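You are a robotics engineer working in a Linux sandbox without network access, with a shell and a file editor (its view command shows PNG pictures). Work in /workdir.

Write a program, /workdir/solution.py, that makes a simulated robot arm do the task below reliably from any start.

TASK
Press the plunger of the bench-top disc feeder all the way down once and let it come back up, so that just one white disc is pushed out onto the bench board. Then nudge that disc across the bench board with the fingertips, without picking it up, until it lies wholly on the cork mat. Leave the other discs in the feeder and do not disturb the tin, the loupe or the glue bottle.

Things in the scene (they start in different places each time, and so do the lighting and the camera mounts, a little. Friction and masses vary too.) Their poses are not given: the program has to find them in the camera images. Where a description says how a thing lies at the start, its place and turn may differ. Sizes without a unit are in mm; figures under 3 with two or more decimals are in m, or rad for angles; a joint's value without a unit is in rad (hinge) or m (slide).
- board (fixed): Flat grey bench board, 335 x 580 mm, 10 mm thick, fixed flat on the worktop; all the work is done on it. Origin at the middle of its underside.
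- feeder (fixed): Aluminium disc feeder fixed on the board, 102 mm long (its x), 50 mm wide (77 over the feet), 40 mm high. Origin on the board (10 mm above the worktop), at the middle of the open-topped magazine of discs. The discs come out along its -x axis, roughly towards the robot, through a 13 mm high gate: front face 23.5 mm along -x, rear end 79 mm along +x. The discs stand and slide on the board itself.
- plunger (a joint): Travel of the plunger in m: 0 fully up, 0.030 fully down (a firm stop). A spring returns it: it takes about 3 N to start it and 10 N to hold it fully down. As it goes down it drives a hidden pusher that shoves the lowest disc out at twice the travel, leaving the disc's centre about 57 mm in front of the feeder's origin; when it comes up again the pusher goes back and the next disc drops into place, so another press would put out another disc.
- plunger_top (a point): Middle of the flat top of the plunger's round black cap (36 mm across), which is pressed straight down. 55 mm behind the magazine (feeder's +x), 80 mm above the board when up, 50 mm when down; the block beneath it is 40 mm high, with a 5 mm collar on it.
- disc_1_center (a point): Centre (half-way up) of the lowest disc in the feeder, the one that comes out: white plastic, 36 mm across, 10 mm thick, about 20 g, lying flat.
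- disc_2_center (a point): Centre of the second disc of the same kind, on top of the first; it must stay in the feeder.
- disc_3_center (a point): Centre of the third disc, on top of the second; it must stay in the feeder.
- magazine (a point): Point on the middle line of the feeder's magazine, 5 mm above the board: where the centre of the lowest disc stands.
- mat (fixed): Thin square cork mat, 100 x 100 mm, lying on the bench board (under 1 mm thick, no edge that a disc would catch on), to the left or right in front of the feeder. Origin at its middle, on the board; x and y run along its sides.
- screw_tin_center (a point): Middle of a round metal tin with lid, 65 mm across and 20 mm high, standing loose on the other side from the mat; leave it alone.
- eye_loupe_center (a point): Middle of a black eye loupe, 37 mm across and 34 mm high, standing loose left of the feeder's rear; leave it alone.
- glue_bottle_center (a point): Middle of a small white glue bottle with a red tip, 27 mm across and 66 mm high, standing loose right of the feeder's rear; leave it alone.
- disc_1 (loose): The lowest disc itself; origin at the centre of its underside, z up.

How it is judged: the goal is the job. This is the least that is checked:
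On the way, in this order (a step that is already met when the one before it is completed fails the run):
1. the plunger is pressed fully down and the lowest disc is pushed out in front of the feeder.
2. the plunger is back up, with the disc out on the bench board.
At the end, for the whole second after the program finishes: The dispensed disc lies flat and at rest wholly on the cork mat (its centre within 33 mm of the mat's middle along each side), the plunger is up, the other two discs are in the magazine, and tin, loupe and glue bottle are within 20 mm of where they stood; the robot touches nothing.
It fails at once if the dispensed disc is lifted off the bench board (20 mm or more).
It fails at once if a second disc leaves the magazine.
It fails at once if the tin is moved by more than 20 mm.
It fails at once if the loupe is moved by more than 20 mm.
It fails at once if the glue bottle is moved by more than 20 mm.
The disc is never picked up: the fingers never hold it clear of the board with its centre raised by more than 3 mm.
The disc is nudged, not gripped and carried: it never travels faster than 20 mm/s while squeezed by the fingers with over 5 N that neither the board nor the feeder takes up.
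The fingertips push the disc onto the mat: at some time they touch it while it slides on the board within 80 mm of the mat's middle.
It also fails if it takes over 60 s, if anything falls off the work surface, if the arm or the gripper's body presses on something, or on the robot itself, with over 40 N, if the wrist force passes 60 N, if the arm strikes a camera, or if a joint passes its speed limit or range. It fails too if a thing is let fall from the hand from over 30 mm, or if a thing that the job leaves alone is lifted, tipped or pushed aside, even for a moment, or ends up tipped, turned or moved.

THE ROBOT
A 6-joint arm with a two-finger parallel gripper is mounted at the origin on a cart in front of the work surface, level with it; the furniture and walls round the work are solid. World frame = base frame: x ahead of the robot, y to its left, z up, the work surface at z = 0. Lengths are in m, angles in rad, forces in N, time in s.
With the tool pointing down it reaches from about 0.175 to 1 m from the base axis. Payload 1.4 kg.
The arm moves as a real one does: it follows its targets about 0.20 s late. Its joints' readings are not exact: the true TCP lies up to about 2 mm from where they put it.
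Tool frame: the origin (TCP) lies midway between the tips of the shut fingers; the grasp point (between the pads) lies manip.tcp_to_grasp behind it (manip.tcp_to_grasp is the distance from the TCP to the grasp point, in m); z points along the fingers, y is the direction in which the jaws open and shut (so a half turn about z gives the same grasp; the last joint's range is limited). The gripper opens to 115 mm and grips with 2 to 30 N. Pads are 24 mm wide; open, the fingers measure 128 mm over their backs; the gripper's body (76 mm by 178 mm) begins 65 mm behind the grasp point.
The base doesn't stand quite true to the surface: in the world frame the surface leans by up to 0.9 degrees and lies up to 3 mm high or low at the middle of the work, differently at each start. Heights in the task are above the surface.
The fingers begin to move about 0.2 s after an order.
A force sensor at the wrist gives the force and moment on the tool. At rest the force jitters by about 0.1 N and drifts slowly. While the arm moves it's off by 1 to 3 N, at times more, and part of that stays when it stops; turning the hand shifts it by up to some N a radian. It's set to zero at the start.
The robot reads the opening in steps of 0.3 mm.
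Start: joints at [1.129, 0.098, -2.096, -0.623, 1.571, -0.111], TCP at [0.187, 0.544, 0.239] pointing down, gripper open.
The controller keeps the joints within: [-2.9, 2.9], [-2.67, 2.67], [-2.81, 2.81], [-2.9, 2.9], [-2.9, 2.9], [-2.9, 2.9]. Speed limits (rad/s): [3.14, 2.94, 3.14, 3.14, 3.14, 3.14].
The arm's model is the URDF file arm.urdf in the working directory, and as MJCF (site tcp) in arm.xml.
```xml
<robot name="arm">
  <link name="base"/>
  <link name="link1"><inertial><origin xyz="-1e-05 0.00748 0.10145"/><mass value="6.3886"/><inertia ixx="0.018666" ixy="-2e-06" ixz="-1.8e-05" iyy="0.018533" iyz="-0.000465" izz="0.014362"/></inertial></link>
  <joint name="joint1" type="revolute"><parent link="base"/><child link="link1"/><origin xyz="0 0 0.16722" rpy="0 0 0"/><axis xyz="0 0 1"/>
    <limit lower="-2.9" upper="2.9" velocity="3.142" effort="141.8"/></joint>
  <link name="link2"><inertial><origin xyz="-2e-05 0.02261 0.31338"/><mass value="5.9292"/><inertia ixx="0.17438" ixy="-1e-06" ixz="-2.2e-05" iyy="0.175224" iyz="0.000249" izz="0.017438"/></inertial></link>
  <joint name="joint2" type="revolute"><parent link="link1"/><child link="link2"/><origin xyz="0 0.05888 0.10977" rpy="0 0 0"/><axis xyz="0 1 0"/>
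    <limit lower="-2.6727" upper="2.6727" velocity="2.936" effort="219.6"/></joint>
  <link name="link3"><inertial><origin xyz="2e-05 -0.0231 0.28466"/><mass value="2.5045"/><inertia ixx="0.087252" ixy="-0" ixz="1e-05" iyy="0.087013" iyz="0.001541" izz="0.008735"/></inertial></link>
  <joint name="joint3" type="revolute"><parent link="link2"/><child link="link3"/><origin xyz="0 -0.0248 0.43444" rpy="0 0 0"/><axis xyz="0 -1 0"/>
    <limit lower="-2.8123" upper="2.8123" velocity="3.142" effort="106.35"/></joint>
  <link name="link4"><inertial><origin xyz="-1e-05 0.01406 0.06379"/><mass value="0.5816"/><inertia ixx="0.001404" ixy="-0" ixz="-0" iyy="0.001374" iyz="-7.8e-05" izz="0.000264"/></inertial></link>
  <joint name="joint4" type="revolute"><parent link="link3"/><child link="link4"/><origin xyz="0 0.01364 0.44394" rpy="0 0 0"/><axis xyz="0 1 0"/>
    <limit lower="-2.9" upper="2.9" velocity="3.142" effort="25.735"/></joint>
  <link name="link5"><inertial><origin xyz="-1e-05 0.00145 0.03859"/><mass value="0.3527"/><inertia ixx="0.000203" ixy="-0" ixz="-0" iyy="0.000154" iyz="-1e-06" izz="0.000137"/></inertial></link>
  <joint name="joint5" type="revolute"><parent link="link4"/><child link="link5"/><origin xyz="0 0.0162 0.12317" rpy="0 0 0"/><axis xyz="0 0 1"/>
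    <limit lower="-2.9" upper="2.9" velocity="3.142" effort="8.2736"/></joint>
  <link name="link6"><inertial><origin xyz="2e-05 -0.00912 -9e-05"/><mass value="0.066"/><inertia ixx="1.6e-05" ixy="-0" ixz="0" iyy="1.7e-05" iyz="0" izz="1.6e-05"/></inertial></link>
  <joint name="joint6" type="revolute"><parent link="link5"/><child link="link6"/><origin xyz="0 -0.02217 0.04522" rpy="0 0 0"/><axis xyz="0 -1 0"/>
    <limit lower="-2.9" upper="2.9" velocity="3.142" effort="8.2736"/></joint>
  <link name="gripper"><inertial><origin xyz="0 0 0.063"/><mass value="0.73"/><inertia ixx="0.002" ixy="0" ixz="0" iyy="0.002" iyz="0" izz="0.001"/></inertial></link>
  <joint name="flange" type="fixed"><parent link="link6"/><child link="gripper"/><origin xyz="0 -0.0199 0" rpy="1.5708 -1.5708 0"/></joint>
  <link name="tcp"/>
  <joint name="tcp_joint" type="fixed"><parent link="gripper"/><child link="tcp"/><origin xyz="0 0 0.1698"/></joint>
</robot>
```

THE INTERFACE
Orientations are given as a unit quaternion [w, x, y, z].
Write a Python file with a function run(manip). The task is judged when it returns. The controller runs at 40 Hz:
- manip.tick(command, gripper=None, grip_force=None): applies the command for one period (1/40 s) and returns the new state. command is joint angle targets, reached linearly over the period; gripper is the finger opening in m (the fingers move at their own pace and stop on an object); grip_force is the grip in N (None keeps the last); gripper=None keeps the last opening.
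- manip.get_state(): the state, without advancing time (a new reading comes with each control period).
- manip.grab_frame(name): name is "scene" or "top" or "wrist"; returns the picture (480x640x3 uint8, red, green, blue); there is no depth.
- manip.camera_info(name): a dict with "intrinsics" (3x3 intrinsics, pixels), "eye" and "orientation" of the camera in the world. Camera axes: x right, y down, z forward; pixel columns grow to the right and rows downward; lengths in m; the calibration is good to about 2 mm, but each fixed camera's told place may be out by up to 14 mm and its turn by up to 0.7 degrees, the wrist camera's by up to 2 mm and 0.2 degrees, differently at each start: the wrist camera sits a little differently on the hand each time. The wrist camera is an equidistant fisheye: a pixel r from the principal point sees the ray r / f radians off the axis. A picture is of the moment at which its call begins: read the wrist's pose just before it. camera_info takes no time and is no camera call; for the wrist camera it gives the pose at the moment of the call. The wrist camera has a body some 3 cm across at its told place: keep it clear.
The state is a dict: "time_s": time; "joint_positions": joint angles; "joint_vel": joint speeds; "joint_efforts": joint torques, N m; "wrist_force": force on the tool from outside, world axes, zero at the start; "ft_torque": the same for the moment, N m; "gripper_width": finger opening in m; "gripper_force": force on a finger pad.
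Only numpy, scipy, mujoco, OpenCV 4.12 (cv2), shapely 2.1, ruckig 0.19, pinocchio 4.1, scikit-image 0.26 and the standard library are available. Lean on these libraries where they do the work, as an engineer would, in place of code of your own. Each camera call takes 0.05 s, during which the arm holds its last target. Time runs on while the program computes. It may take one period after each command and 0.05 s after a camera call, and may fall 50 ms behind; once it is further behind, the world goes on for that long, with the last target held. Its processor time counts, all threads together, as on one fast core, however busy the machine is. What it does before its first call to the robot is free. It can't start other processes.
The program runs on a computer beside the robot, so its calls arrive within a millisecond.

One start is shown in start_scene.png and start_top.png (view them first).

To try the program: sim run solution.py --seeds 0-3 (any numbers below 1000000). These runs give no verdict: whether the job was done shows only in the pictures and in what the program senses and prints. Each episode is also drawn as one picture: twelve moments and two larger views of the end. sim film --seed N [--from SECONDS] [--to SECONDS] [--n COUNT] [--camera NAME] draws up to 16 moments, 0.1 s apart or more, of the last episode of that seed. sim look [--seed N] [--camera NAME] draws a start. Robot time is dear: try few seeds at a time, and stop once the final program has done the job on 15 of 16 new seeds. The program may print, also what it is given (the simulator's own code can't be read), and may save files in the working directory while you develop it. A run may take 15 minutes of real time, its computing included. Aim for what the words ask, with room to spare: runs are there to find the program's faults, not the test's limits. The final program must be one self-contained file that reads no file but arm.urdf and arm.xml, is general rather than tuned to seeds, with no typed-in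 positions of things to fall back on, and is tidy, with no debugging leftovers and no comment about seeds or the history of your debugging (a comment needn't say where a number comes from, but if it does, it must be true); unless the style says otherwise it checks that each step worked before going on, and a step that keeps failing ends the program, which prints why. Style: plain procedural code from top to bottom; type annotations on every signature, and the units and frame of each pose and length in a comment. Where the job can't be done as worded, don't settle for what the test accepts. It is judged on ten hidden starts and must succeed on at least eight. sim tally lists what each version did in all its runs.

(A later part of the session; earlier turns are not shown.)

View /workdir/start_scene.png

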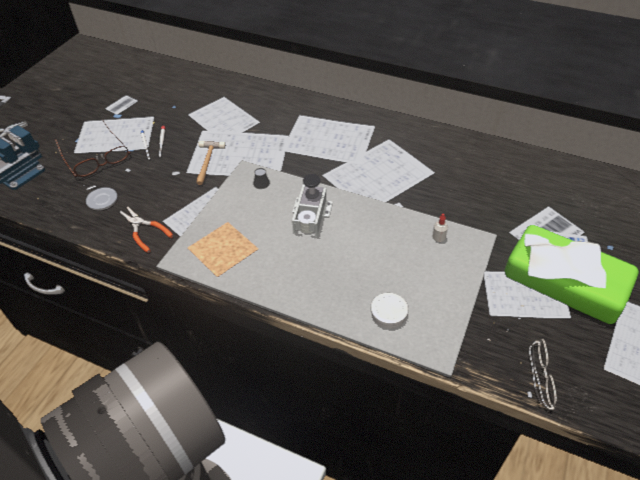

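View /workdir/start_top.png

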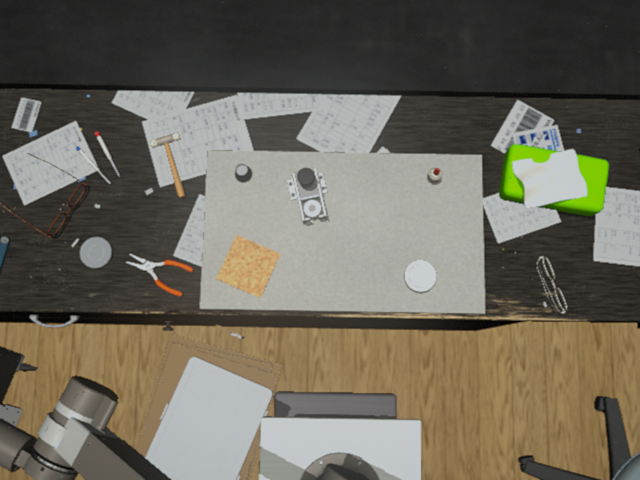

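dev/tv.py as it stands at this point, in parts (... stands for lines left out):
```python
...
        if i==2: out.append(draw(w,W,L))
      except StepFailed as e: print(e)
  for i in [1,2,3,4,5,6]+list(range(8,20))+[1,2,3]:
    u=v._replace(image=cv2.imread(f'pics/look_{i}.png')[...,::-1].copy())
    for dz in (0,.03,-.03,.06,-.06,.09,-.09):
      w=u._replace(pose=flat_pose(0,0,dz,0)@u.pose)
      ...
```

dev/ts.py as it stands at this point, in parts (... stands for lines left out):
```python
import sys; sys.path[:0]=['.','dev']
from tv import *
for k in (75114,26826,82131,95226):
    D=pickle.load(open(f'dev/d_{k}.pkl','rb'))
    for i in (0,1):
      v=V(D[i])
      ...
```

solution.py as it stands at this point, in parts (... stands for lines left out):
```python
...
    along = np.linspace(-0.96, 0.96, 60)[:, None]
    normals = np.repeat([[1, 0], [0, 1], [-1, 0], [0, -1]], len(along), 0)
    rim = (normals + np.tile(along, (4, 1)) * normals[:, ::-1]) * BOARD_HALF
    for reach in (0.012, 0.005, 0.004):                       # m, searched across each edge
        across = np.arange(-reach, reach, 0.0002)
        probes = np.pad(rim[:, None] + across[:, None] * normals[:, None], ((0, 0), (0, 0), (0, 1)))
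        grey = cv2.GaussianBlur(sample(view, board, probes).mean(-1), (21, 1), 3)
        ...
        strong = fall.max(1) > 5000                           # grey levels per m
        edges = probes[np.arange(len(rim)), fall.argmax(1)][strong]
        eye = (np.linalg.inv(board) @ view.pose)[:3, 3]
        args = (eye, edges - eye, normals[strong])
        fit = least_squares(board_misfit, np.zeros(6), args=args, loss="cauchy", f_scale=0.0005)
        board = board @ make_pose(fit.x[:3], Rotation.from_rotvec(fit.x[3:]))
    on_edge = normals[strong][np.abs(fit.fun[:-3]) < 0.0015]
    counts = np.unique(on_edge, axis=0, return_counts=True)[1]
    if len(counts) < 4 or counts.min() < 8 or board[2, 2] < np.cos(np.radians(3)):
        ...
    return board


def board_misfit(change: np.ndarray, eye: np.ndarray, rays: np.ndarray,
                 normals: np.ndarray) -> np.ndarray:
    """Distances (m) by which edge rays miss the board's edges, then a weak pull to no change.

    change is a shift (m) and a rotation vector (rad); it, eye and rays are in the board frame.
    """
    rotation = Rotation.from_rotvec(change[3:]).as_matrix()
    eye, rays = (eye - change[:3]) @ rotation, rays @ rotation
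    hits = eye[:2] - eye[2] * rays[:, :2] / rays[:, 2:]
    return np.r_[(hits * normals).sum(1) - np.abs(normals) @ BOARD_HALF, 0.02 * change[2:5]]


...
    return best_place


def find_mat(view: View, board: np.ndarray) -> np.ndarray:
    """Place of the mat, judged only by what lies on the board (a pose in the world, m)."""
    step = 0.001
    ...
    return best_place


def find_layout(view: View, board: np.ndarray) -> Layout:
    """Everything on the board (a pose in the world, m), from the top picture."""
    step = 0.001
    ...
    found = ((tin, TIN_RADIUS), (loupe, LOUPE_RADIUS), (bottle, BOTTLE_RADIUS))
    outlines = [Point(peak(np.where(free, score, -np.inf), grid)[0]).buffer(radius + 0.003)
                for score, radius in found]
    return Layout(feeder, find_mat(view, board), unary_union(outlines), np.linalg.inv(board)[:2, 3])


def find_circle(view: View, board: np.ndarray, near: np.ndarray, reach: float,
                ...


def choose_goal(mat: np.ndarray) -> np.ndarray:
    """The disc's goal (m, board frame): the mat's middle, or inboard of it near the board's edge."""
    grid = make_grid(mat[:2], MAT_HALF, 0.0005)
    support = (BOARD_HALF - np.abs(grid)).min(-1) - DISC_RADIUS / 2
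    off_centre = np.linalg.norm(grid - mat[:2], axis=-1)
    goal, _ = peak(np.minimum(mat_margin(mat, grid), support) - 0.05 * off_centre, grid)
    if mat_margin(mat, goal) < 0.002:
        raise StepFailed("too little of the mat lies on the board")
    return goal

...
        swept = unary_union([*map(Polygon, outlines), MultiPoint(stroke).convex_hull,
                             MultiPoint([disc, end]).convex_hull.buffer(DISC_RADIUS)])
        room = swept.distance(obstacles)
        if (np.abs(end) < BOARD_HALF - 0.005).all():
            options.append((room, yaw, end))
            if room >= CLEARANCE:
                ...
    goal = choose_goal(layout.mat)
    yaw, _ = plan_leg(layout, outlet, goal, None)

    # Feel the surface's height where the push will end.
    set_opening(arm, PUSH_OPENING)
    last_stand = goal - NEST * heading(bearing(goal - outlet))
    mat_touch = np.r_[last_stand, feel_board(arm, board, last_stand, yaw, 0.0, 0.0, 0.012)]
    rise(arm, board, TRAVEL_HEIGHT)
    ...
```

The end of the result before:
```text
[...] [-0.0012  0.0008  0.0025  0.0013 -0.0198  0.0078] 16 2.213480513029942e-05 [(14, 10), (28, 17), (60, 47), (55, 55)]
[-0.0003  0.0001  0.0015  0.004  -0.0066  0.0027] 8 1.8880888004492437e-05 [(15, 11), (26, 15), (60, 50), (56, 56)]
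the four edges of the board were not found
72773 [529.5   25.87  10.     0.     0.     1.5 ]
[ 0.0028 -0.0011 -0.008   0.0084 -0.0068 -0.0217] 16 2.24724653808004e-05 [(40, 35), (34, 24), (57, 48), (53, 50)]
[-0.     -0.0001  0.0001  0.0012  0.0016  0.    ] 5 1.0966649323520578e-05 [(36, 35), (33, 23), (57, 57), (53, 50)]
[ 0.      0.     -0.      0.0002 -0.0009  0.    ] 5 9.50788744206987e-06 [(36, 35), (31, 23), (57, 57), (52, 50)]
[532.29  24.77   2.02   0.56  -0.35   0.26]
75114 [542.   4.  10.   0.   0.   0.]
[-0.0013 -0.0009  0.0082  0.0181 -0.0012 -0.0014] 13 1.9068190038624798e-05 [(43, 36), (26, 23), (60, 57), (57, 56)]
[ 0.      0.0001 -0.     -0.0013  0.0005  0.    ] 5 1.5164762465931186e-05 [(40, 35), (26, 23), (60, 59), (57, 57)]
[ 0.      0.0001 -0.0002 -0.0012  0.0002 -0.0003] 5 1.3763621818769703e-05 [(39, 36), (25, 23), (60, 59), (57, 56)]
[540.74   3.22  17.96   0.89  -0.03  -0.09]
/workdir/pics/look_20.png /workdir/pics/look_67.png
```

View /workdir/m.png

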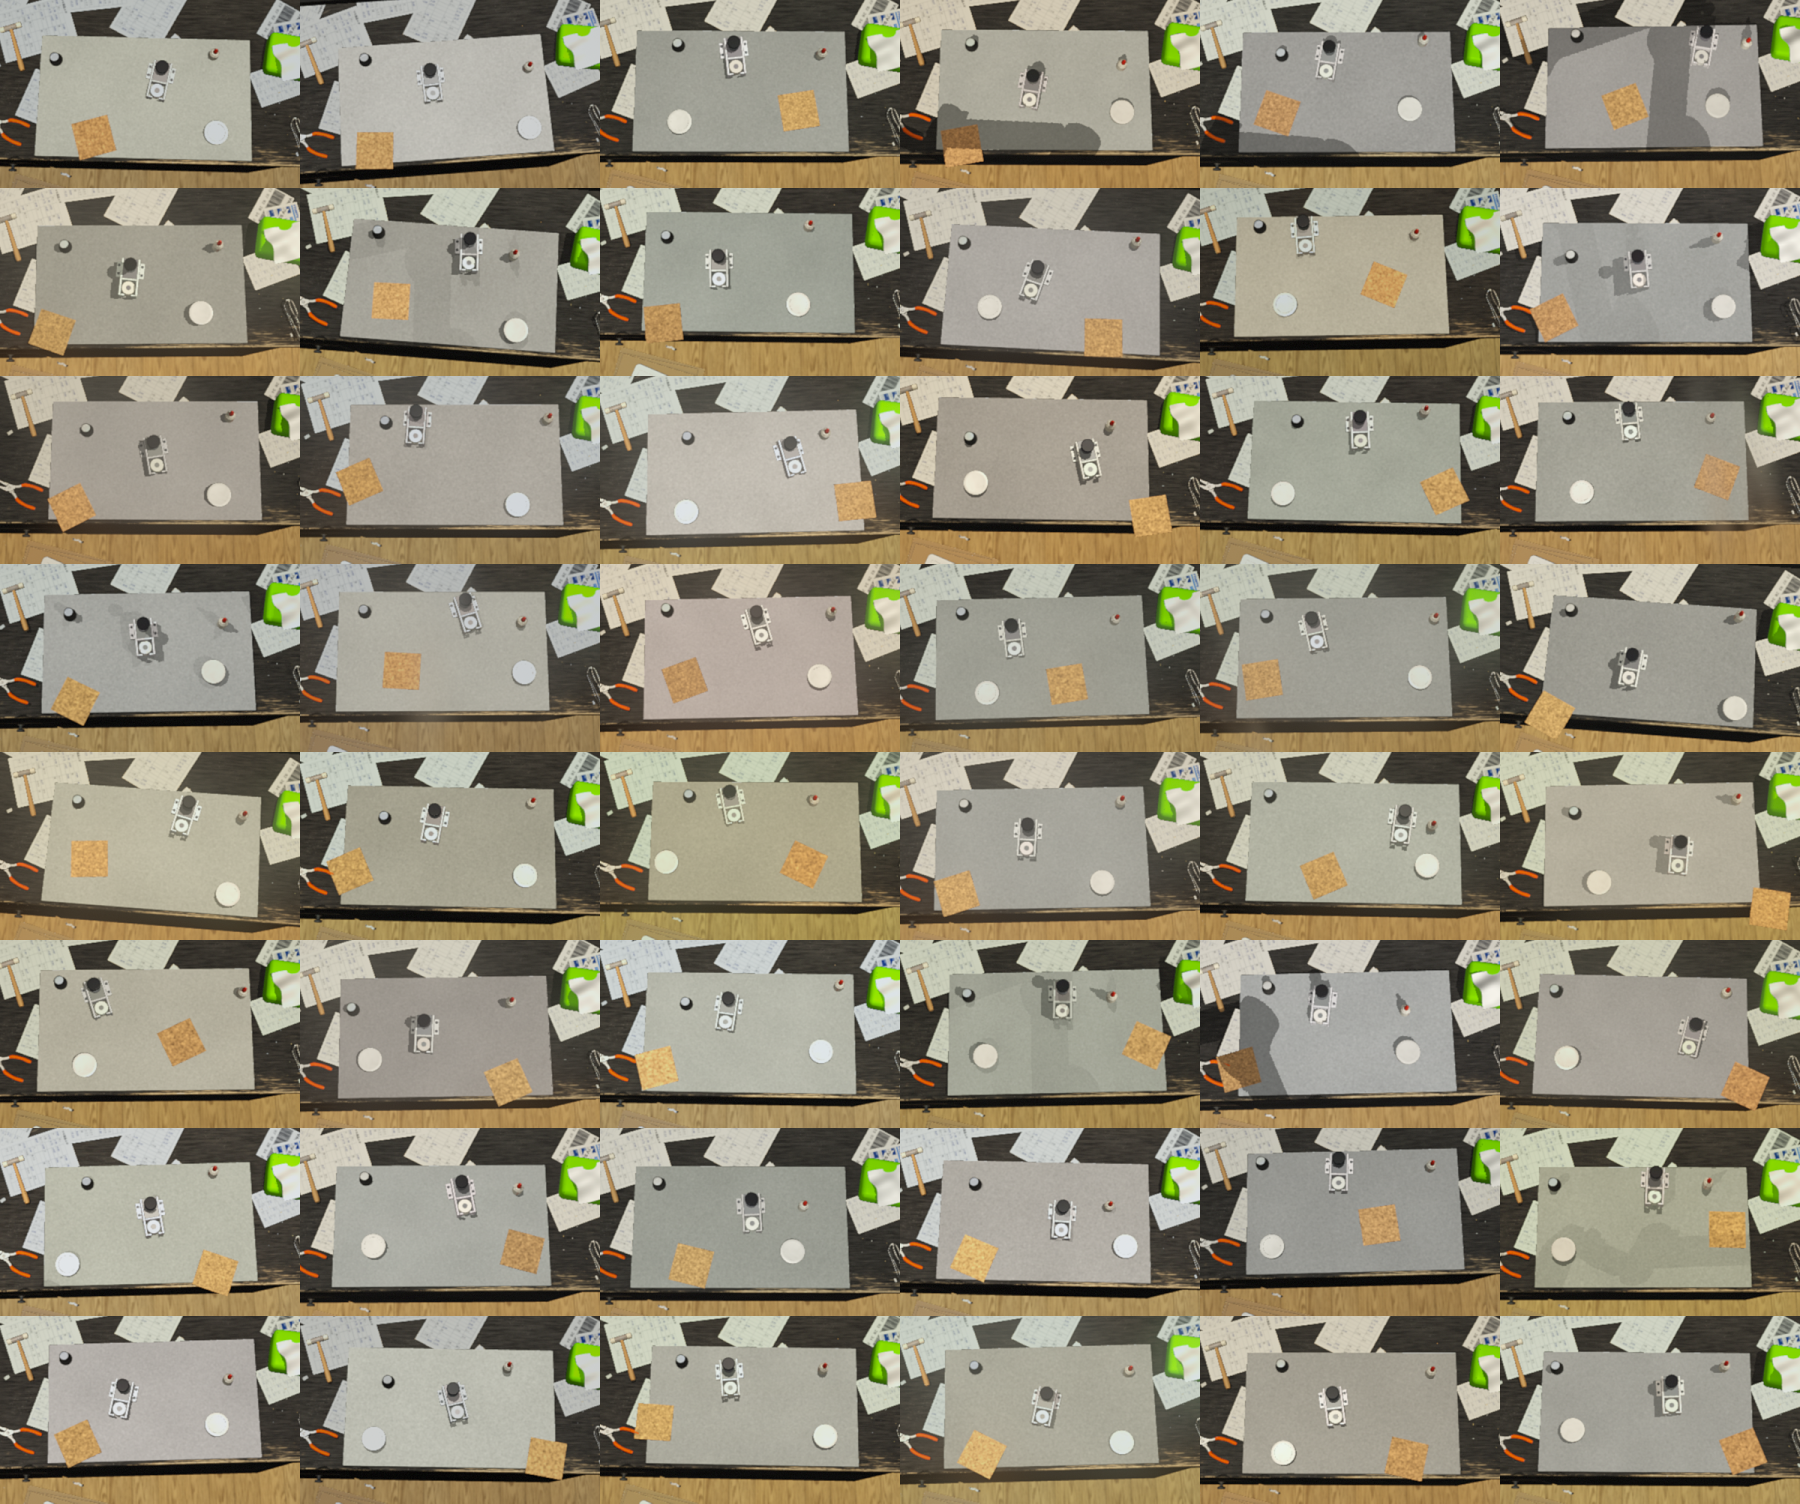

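```bash
cd /workdir; python - <<'E'
s=open('solution.py').read()
def R(a,b):
    global s
    assert s.count(a)==1,a
    s=s.replace(a,b)
R('''    for reach in (0.012, 0.005, 0.004):                       # m, searched across each edge
''','''    # Each pass: how far (m) to search across the edges, the misfit (m) beyond which a point
    # counts less, and how firmly (m/rad) the tilt is held.
    for reach, slack, hold_tilt in ((0.014, 0.004, 2.0), (0.010, 0.002, 0.1),
                                    (0.005, 0.001, 0.02), (0.004, 0.0005, 0.02)):
''')
R('''        args = (eye, edges - eye, normals[strong])
        fit = least_squares(board_misfit, np.zeros(6), args=args, loss="cauchy", f_scale=0.0005)
''','''        args = (eye, edges - eye, normals[strong], hold_tilt)
        fit = least_squares(board_misfit, np.zeros(6), args=args, loss="cauchy", f_scale=slack)
''')
R("fit.fun[:-3]","fit.fun[:-2]")
R('''def board_misfit(change: np.ndarray, eye: np.ndarray, rays: np.ndarray,
                 normals: np.ndarray) -> np.ndarray:
    """Distances (m) by which edge rays miss the board's edges, then a weak pull to no change.
''','''def board_misfit(change: np.ndarray, eye: np.ndarray, rays: np.ndarray, normals: np.ndarray,
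                 hold_tilt: float) -> np.ndarray:
    """Distances (m) by which rays miss the board's edges, then the tilt times hold_tilt (m/rad).
''')
R("0.02 * change[2:5]]","hold_tilt * change[3:5]]")
a=s.index("def find_mat"); b=s.index("def find_layout")
s=s[:a]+'''def warmth(picture: np.ndarray) -> np.ndarray:
    """Log of red over blue: high on cork, in light or in shadow."""
    return np.log((picture[..., 0] + 20) / (picture[..., 2] + 20))


def fit_mat(view: View, board: np.ndarray, near: np.ndarray, reach: float,
            yaws: np.ndarray) -> np.ndarray:
    """Place of the mat, with its middle within reach (m) of near and at one of the yaws (rad).

    near is in m in the board frame. The mat may overhang the board; what is seen beyond the
    board counts for less, as the floor has much the same colour as cork.
    """
    step = 0.001
    grid = make_grid(near, reach + 1.6 * MAT_HALF, step)
    on_board = (np.abs(grid) < BOARD_HALF - 0.002).all(-1)
    colour = warmth(plan_view(view, board, grid, 0))
    grey, cork = np.percentile(cv2.blur(colour, (9, 9))[on_board], [20, 98])
    if cork - grey < 0.15:
        raise StepFailed("no cork was seen on the board")
    votes = np.clip(3 * ((colour - grey) / (cork - grey) - 0.47), -1, 1) * (0.5 + 0.5 * on_board)
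    allowed = ((np.abs(grid - near) <= reach) & (np.abs(grid) < BOARD_HALF + MAT_HALF)).all(-1)
    offsets = make_grid(0.0, 1.45 * MAT_HALF, step)
    best_score, best_place = 0.0, np.zeros(3)
    for yaw in yaws:
        inside = np.clip((MAT_HALF - np.abs(turn(offsets, -yaw)).max(-1)) / step + 0.5, 0, 1)
        xy, value = peak(np.where(allowed, correlate(votes, inside / inside.sum()), -1), grid)
        if value > best_score:
            best_score, best_place = value, np.r_[xy, yaw]
    if best_score < 0.25:
        raise StepFailed("the mat was not found")
    return best_place


'''+s[b:]
R('''    return Layout(feeder, find_mat(view, board), unary_union(outlines), np.linalg.inv(board)[:2, 3])
''','''    colour = warmth(plan_view(view, board, grid, 0))
    cork = cv2.blur(np.where(free, colour - np.median(colour[free]), 0), (61, 61))
    mat = fit_mat(view, board, peak(cork, grid)[0], 0.060, np.radians(np.arange(-45, 45, 1.5)))
    return Layout(feeder, mat, unary_union(outlines), np.linalg.inv(board)[:2, 3])
''')
R('''    support = (BOARD_HALF - np.abs(grid)).min(-1) - DISC_RADIUS / 2
''','''    inboard = (BOARD_HALF - np.abs(grid)).min(-1)
    support = np.maximum(inboard / 2, inboard - DISC_RADIUS / 2)
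''')
R('''    if mat_margin(mat, goal) < 0.002:
        raise StepFailed("too little of the mat lies on the board")''','''    if min(mat_margin(mat, goal), (BOARD_HALF - np.abs(goal)).min() / 2) < 0.0015:
        raise StepFailed("too little of the mat lies on the board to carry the disc")''')
R('''    """The disc's goal (m, board frame): the mat's middle, or inboard of it near the board's edge."""
''','''    """The disc's goal (m, board frame) for the mat's place.

    It is the mat's middle, unless the mat overhangs the board: then the room is shared between
    keeping the disc within the mat and keeping it supported by the board.
    """
''')
R("BOARD_HALF - 0.005).all()","BOARD_HALF - 0.002).all()")
R('''    # Feel the surface's height where the push will end.
    set_opening(arm, PUSH_OPENING)
''','''    # Look at the mat closely, as the disc will be seen later, and feel the surface's height there.
    set_opening(arm, PUSH_OPENING)
    view = look_from_above(arm, board, goal, bearing(goal - outlet), 0)
    mat = fit_mat(view, board, layout.mat[:2], 0.006, layout.mat[2:])
    goal = goal + mat[:2] - layout.mat[:2]
    layout = layout._replace(mat=mat)
''')
open('solution.py','w').write(s)
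E
cat > dev/stress.py <<'E'
import sys; sys.path[:0]=['.','dev']
from tv import *
import solution as S, os
from multiprocessing import Pool
v0=V(pickle.load(open('dev/d_95226.pkl','rb'))[0])
def one(i):
    rng=np.random.default_rng(i)
    if i>1000: u=V(pickle.load(open(f'dev/d_{i}.pkl','rb'))[0])
    else: u=v0._replace(image=cv2.imread(f'pics/look_{i}.png')[...,::-1].copy())
    B=None
    for dz in (0,.03,-.03):
      for rx,ry in ((0,0),(0,.04),(0,-.04),(.04,0),(-.04,0)):
        w=u._replace(pose=flat_pose(0,0,dz,0)@u.pose@make_pose([0,0,0],Rotation.from_rotvec([rx,ry,0])))
        try: B=fit_board(w,search_board(w)); break
        except StepFailed: pass
      if B is not None: break
    if B is None: return f'{i} NO BOARD',None
    N=flat_pose(.531,0,.01,0); true=N@np.linalg.inv(B)@w.pose; errs=[]; L=None
    for k in range(8):
        un=lambda:(lambda x:x/np.linalg.norm(x))(rng.normal(size=3))
        tilt=N@make_pose([0,0,.003*rng.choice([-1,1])],Rotation.from_rotvec(un()*.0157))@np.linalg.inv(N)
        P=tilt@true@make_pose(un()*.014,Rotation.from_rotvec(un()*.0122)); w=u._replace(pose=P)
        try:
            B=fit_board(w,search_board(w)); l=find_layout(w,B)
            if L is None: L=l; im=draw(w,B,l)
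            errs.append(max(np.abs(l.mat[:2]-L.mat[:2]).max(),np.abs(l.feeder[:2]-L.feeder[:2]).max()))
        except StepFailed as e: errs.append(1)
    if L is None: return f'{i} FAIL',None
    try:
        g=choose_goal(L.mat); d=L.feeder[:2]+OUTLET_X*heading(L.feeder[2]); y=None; ys=[]
        while np.linalg.norm(d-g)>.001 and len(ys)<12: y,d=plan_leg(L,d,g,y); ys.append(round(np.degrees(y)))
        r=f'margin {mat_margin(L.mat,g)*1e3:.1f} inboard {(BOARD_HALF-abs(g)).min()*1e3:.1f} yaws {ys}'
    except StepFailed as e: r=str(e)
    return f'{i} spread {max(errs)*1e3:.0f} {L.mat} '+r,im
if __name__=='__main__':
    ids=list(range(20,68))+[12757,72773]+[1,2,3,4,5,6]+list(range(8,20))
    with Pool(4) as p: R=p.map(one,ids)
    for r in R: print(r[0])
    z=next(r[1] for r in R if r[1] is not None)*0; I=[z if r[1] is None else r[1] for r in R]
    cv2.imwrite('m.png',np.vstack([np.hstack(I[i:i+4]) for i in range(0,28,4)]))
    cv2.imwrite('m2.png',np.vstack([np.hstack(I[i:i+4]) for i in range(28,52,4)]))
E
OMP_NUM_THREADS=1 OPENBLAS_NUM_THREADS=1 python dev/stress.py
cat > dev/tw.py <<'E'
import sys,glob; sys.path[:0]=['.','dev']
from tv import *
for f in glob.glob('dev/r_*.pkl'):
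    D,_=pickle.load(open(f,'rb')); w,t=View(*D[0][1]),View(*D[0][2]); L=find_layout(t,fit_board(t,search_board(t))); B=fit_board(w,search_board(w))
    print(f,d6(B),d6(D[-1][2]),(fit_mat(View(*D[-1][1]),B,L.mat[:2],.006,L.mat[2:])-L.mat)*1e3)
for k in (75114,26826,82131,95226):
  for i in (2,3):
    w=V(pickle.load(open(f'dev/d_{k}.pkl','rb'))[i])
    try: print(k,i,d6(fit_board(w,search_board(w))))
    except StepFailed as e: print(e)
E
python dev/tw.py
```

View /workdir/m.png

View /workdir/m2.png

```text
20 spread 1 [-0.114  0.134  0.288] margin 32.0 inboard 53.5 yaws [86, 101, 118, 118]
21 spread 1 [-0.132   0.198  -0.0785] margin 29.2 inboard 38.5 yaws [103, 115, 115]
22 spread 0 [-0.056  -0.157   0.1571] margin 32.0 inboard 111.5 yaws [-89, -107, -111]
23 spread 0 [-0.158   0.222   0.1833] margin 17.4 inboard 26.5 yaws [87, 104, 108]
24 spread 1 [-0.062   0.189  -0.3403] margin 32.0 inboard 101.0 yaws [86, 103, 119]
25 spread 0 [-0.056   0.076   0.3665] margin 32.0 inboard 111.5 yaws [86, 103, 111]
26 spread 0 [-0.134   0.241  -0.3403] margin 28.6 inboard 37.5 yaws [89, 105, 105]
27 spread 0 [-0.061   0.162   0.0262] margin 32.0 inboard 106.5 yaws [102, 106, 106]
28 spread 0 [-0.148   0.232   0.1047] margin 21.5 inboard 30.5 yaws [97, 109]
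29 spread 0 [-0.129  -0.141   0.0262] margin 31.0 inboard 39.5 yaws [-93, -105, -105]
30 spread 0 [-0.031  -0.117  -0.4189] margin 32.0 inboard 136.5 yaws [-95, -103, -103]
31 spread 0 [-0.102   0.249   0.4712] margin 32.0 inboard 41.0 yaws [100, 100, 100]
32 spread 1 [-0.135   0.227   0.4712] margin 28.2 inboard 37.5 yaws [102, 102, 102]
33 spread 0 [-0.05    0.258   0.4189] margin 28.0 inboard 37.0 yaws [94, 111, 115]
34 spread 0 [-0.089  -0.271   0.0785] margin 21.3 inboard 30.5 yaws [-78, -93, -105]
35 spread 1 [-0.154  -0.293   0.1571] margin 11.4 inboard 20.5 yaws [-82, -99, -115]
36 spread 0 [-0.081  -0.246   0.4451] margin 32.0 inboard 44.0 yaws [-92, -108, -108, -108]
37 spread 0 [-0.049  -0.207  -0.3665] margin 32.0 inboard 83.0 yaws [-93, -105, -105]
38 spread 0 [-0.136   0.199  -0.4712] margin 27.8 inboard 37.0 yaws [103, 111, 111]
39 spread 0 [-0.057   0.113  -0.0524] margin 32.0 inboard 110.5 yaws [109, 109, 109]
40 spread 0 [-0.063   0.179   0.3403] margin 32.0 inboard 104.5 yaws [105, 105, 105]
41 spread 0 [-0.08   -0.068   0.1309] margin 32.0 inboard 87.5 yaws [-91, -107, -107]
42 spread 0 [-0.063   0.223   0.1571] margin 32.0 inboard 67.0 yaws [104, 104]
43 spread 1 [-0.175   0.262  -0.4451] margin 10.6 inboard 20.0 yaws [91, 99, 99]
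44 spread 0 [-0.043   0.172   0.1047] margin 32.0 inboard 118.0 yaws [86, 102, 102, 102]
45 spread 1 [-0.077   0.271   0.4451] margin 22.6 inboard 31.5 yaws [88, 104, 104]
46 spread 0 [-0.066  -0.134  -0.4451] margin 32.0 inboard 101.5 yaws [-84, -103, -115]
47 spread 0 [-0.123  0.23   0.288] margin 32.0 inboard 44.5 yaws [91, 107, 107]
48 spread 1 [-0.095   0.081   0.4189] there is no room to push the disc towards the mat
49 spread 0 [-0.186  -0.313  -0.1833] margin 1.9 inboard 3.5 yaws [-100, -100, -100]
50 spread 0 [-0.038  -0.097   0.4189] margin 32.0 inboard 129.5 yaws [-76, -94, -102]
51 spread 0 [-0.131  -0.17    0.3927] margin 30.1 inboard 39.0 yaws [-100, -100, -100]
52 spread 0 [-0.104   0.252   0.2618] margin 30.6 inboard 39.5 yaws [87, 105, 113]
53 spread 0 [-0.046  -0.244  -0.4712] margin 32.0 inboard 46.0 yaws [-100, -100, -100]
54 spread 1 [-0.097  0.291  0.288] margin 13.1 inboard 22.0 yaws [88, 106, 118]
55 spread 0 [-0.134  -0.281  -0.4189] margin 18.0 inboard 27.0 yaws [-108, -108]
56 spread 0 [-0.143  -0.176  -0.3665] margin 24.6 inboard 34.0 yaws [-88, -106, -114]
57 spread 1 [-0.076 -0.217 -0.288] margin 32.0 inboard 73.0 yaws [-86, -102, -118]
58 spread 1 [-0.108   0.131  -0.2356] margin 32.0 inboard 59.5 yaws [103, 107]
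59 spread 1 [-0.109   0.189  -0.3927] margin 32.0 inboard 58.5 yaws [95, 95, 95]
60 spread 0 [-0.042  -0.068   0.1047] margin 32.0 inboard 125.5 yaws [-100, -116]
61 spread 0 [-0.01   -0.23   -0.0262] margin 32.0 inboard 60.0 yaws [-98, -98, -98]
62 spread 1 [-0.116   0.208   0.4189] margin 32.0 inboard 51.5 yaws [84, 100]
63 spread 1 [-0.141  -0.264  -0.1833] margin 23.9 inboard 33.0 yaws [-81, -98, -106, -106]
64 spread 1 [-0.053   0.273  -0.0524] margin 20.0 inboard 29.0 yaws [100, 100, 100]
65 spread 0 [-0.132   0.187  -0.4974] margin 29.6 inboard 38.5 yaws [83, 100, 104]
66 spread 1 [-0.128  -0.149  -0.2094] margin 31.1 inboard 40.5 yaws [-93, -105, -105]
67 spread 0 [-0.11   -0.262   0.3665] margin 26.1 inboard 35.5 yaws [-92, -108, -108]
12757 spread 0 [-0.124   0.203   0.0524] margin 32.0 inboard 43.5 yaws [85, 102, 124]
72773 spread 0 [-0.177  -0.308   0.1309] margin 5.7 inboard 11.5 yaws [-84, -101, -105]
1 spread 0 [-0.076  -0.213  -0.2356] margin 32.0 inboard 77.0 yaws [-81, -98, -102, -102]
2 spread 1 [-0.091  -0.167  -0.3142] margin 32.0 inboard 76.5 yaws [-105, -105, -105]
3 spread 1000 [-0.145   0.259  -0.2094] margin 23.1 inboard 31.5 yaws [98, 98, 98]
4 spread 0 [-0.086  -0.121   0.1047] margin 32.0 inboard 81.5 yaws [-110, -110, -110]
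5 spread 1 [-0.091   0.191  -0.4451] margin 32.0 inboard 76.5 yaws [91, 109, 117]
6 spread 0 [-0.057   0.245  -0.0785] margin 32.0 inboard 45.0 yaws [94, 110, 110]
8 spread 0 [-0.146   0.21    0.4712] margin 23.6 inboard 32.5 yaws [86, 103, 103]
9 spread 0 [-0.087  -0.159   0.1571] margin 32.0 inboard 80.5 yaws [-89, -97, -97]
10 spread 0 [-0.073  -0.151   0.2356] margin 32.0 inboard 94.5 yaws [-87, -103, -125]
11 spread 0 [-0.065   0.287   0.4189] margin 15.6 inboard 24.5 yaws [82, 97, 118, 118]
12 spread 0 [-0.043   0.119   0.0524] margin 32.0 inboard 124.5 yaws [81, 98, 102]
13 spread 1 [-0.11    0.173  -0.3142] margin 32.0 inboard 57.5 yaws [86, 103, 107]
14 spread 0 [-0.072 -0.114  0.   ] margin 32.0 inboard 95.5 yaws [-108, -108, -108]
15 spread 0 [-0.166  -0.243  -0.2094] margin 13.8 inboard 23.0 yaws [-84, -100, -117]
16 spread 1 [-0.131   0.166   0.4451] margin 30.0 inboard 39.0 yaws [79, 95, 135]
17 spread 0 [-0.047  -0.233  -0.2356] margin 32.0 inboard 57.0 yaws [-101, -101, -101]
18 spread 1 [-0.085   0.143  -0.3142] margin 32.0 inboard 82.5 yaws [93, 105, 105]
19 spread 1 [-0.028   0.111   0.1309] margin 32.0 inboard 139.5 yaws [81, 100, 108]
dev/r_26826.pkl [532.41   0.15   4.71   0.37  -1.01  -0.18] [532.41   0.17   4.71   0.36  -1.    -0.18] [-2.  2.  0.]
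dev/r_28463.pkl [531.02   0.61  10.37   0.01  -0.92  -0.33] [531.08   0.46  10.36   0.05  -0.93  -0.33] [-1.  0.  0.]
dev/r_82131.pkl [531.69   0.26   6.92  -0.22  -0.69  -0.23] [531.71   0.16   6.92  -0.19  -0.69  -0.23] [0. 1. 0.]
dev/r_8998.pkl [533.04  -1.16   7.28   0.17   0.08  -0.21] [533.02  -1.2    7.25   0.18   0.07  -0.21] [-5.  1.  0.]
dev/r_89600.pkl [531.32   0.64   9.72   0.61  -0.25  -0.17] [531.31   0.69   9.7    0.59  -0.25  -0.17] [-1.  0.  0.]
75114 2 [530.62   1.06   5.86   0.18  -0.36  -0.32]
75114 3 [529.92   1.76   6.08   0.24  -0.39  -0.33]
26826 2 [532.01  -0.5    4.86   0.49  -1.09  -0.15]
26826 3 [529.98   8.19  11.53   0.15  -0.98  -0.21]
82131 2 [531.1    1.98   7.3   -0.63  -0.68  -0.25]
82131 3 [530.46   2.12   7.61  -0.54  -0.7   -0.28]
95226 2 [533.59   0.36   9.02   0.58  -0.49  -0.35]
95226 3 [532.58   2.02   9.45   0.37  -0.35  -0.34]
```

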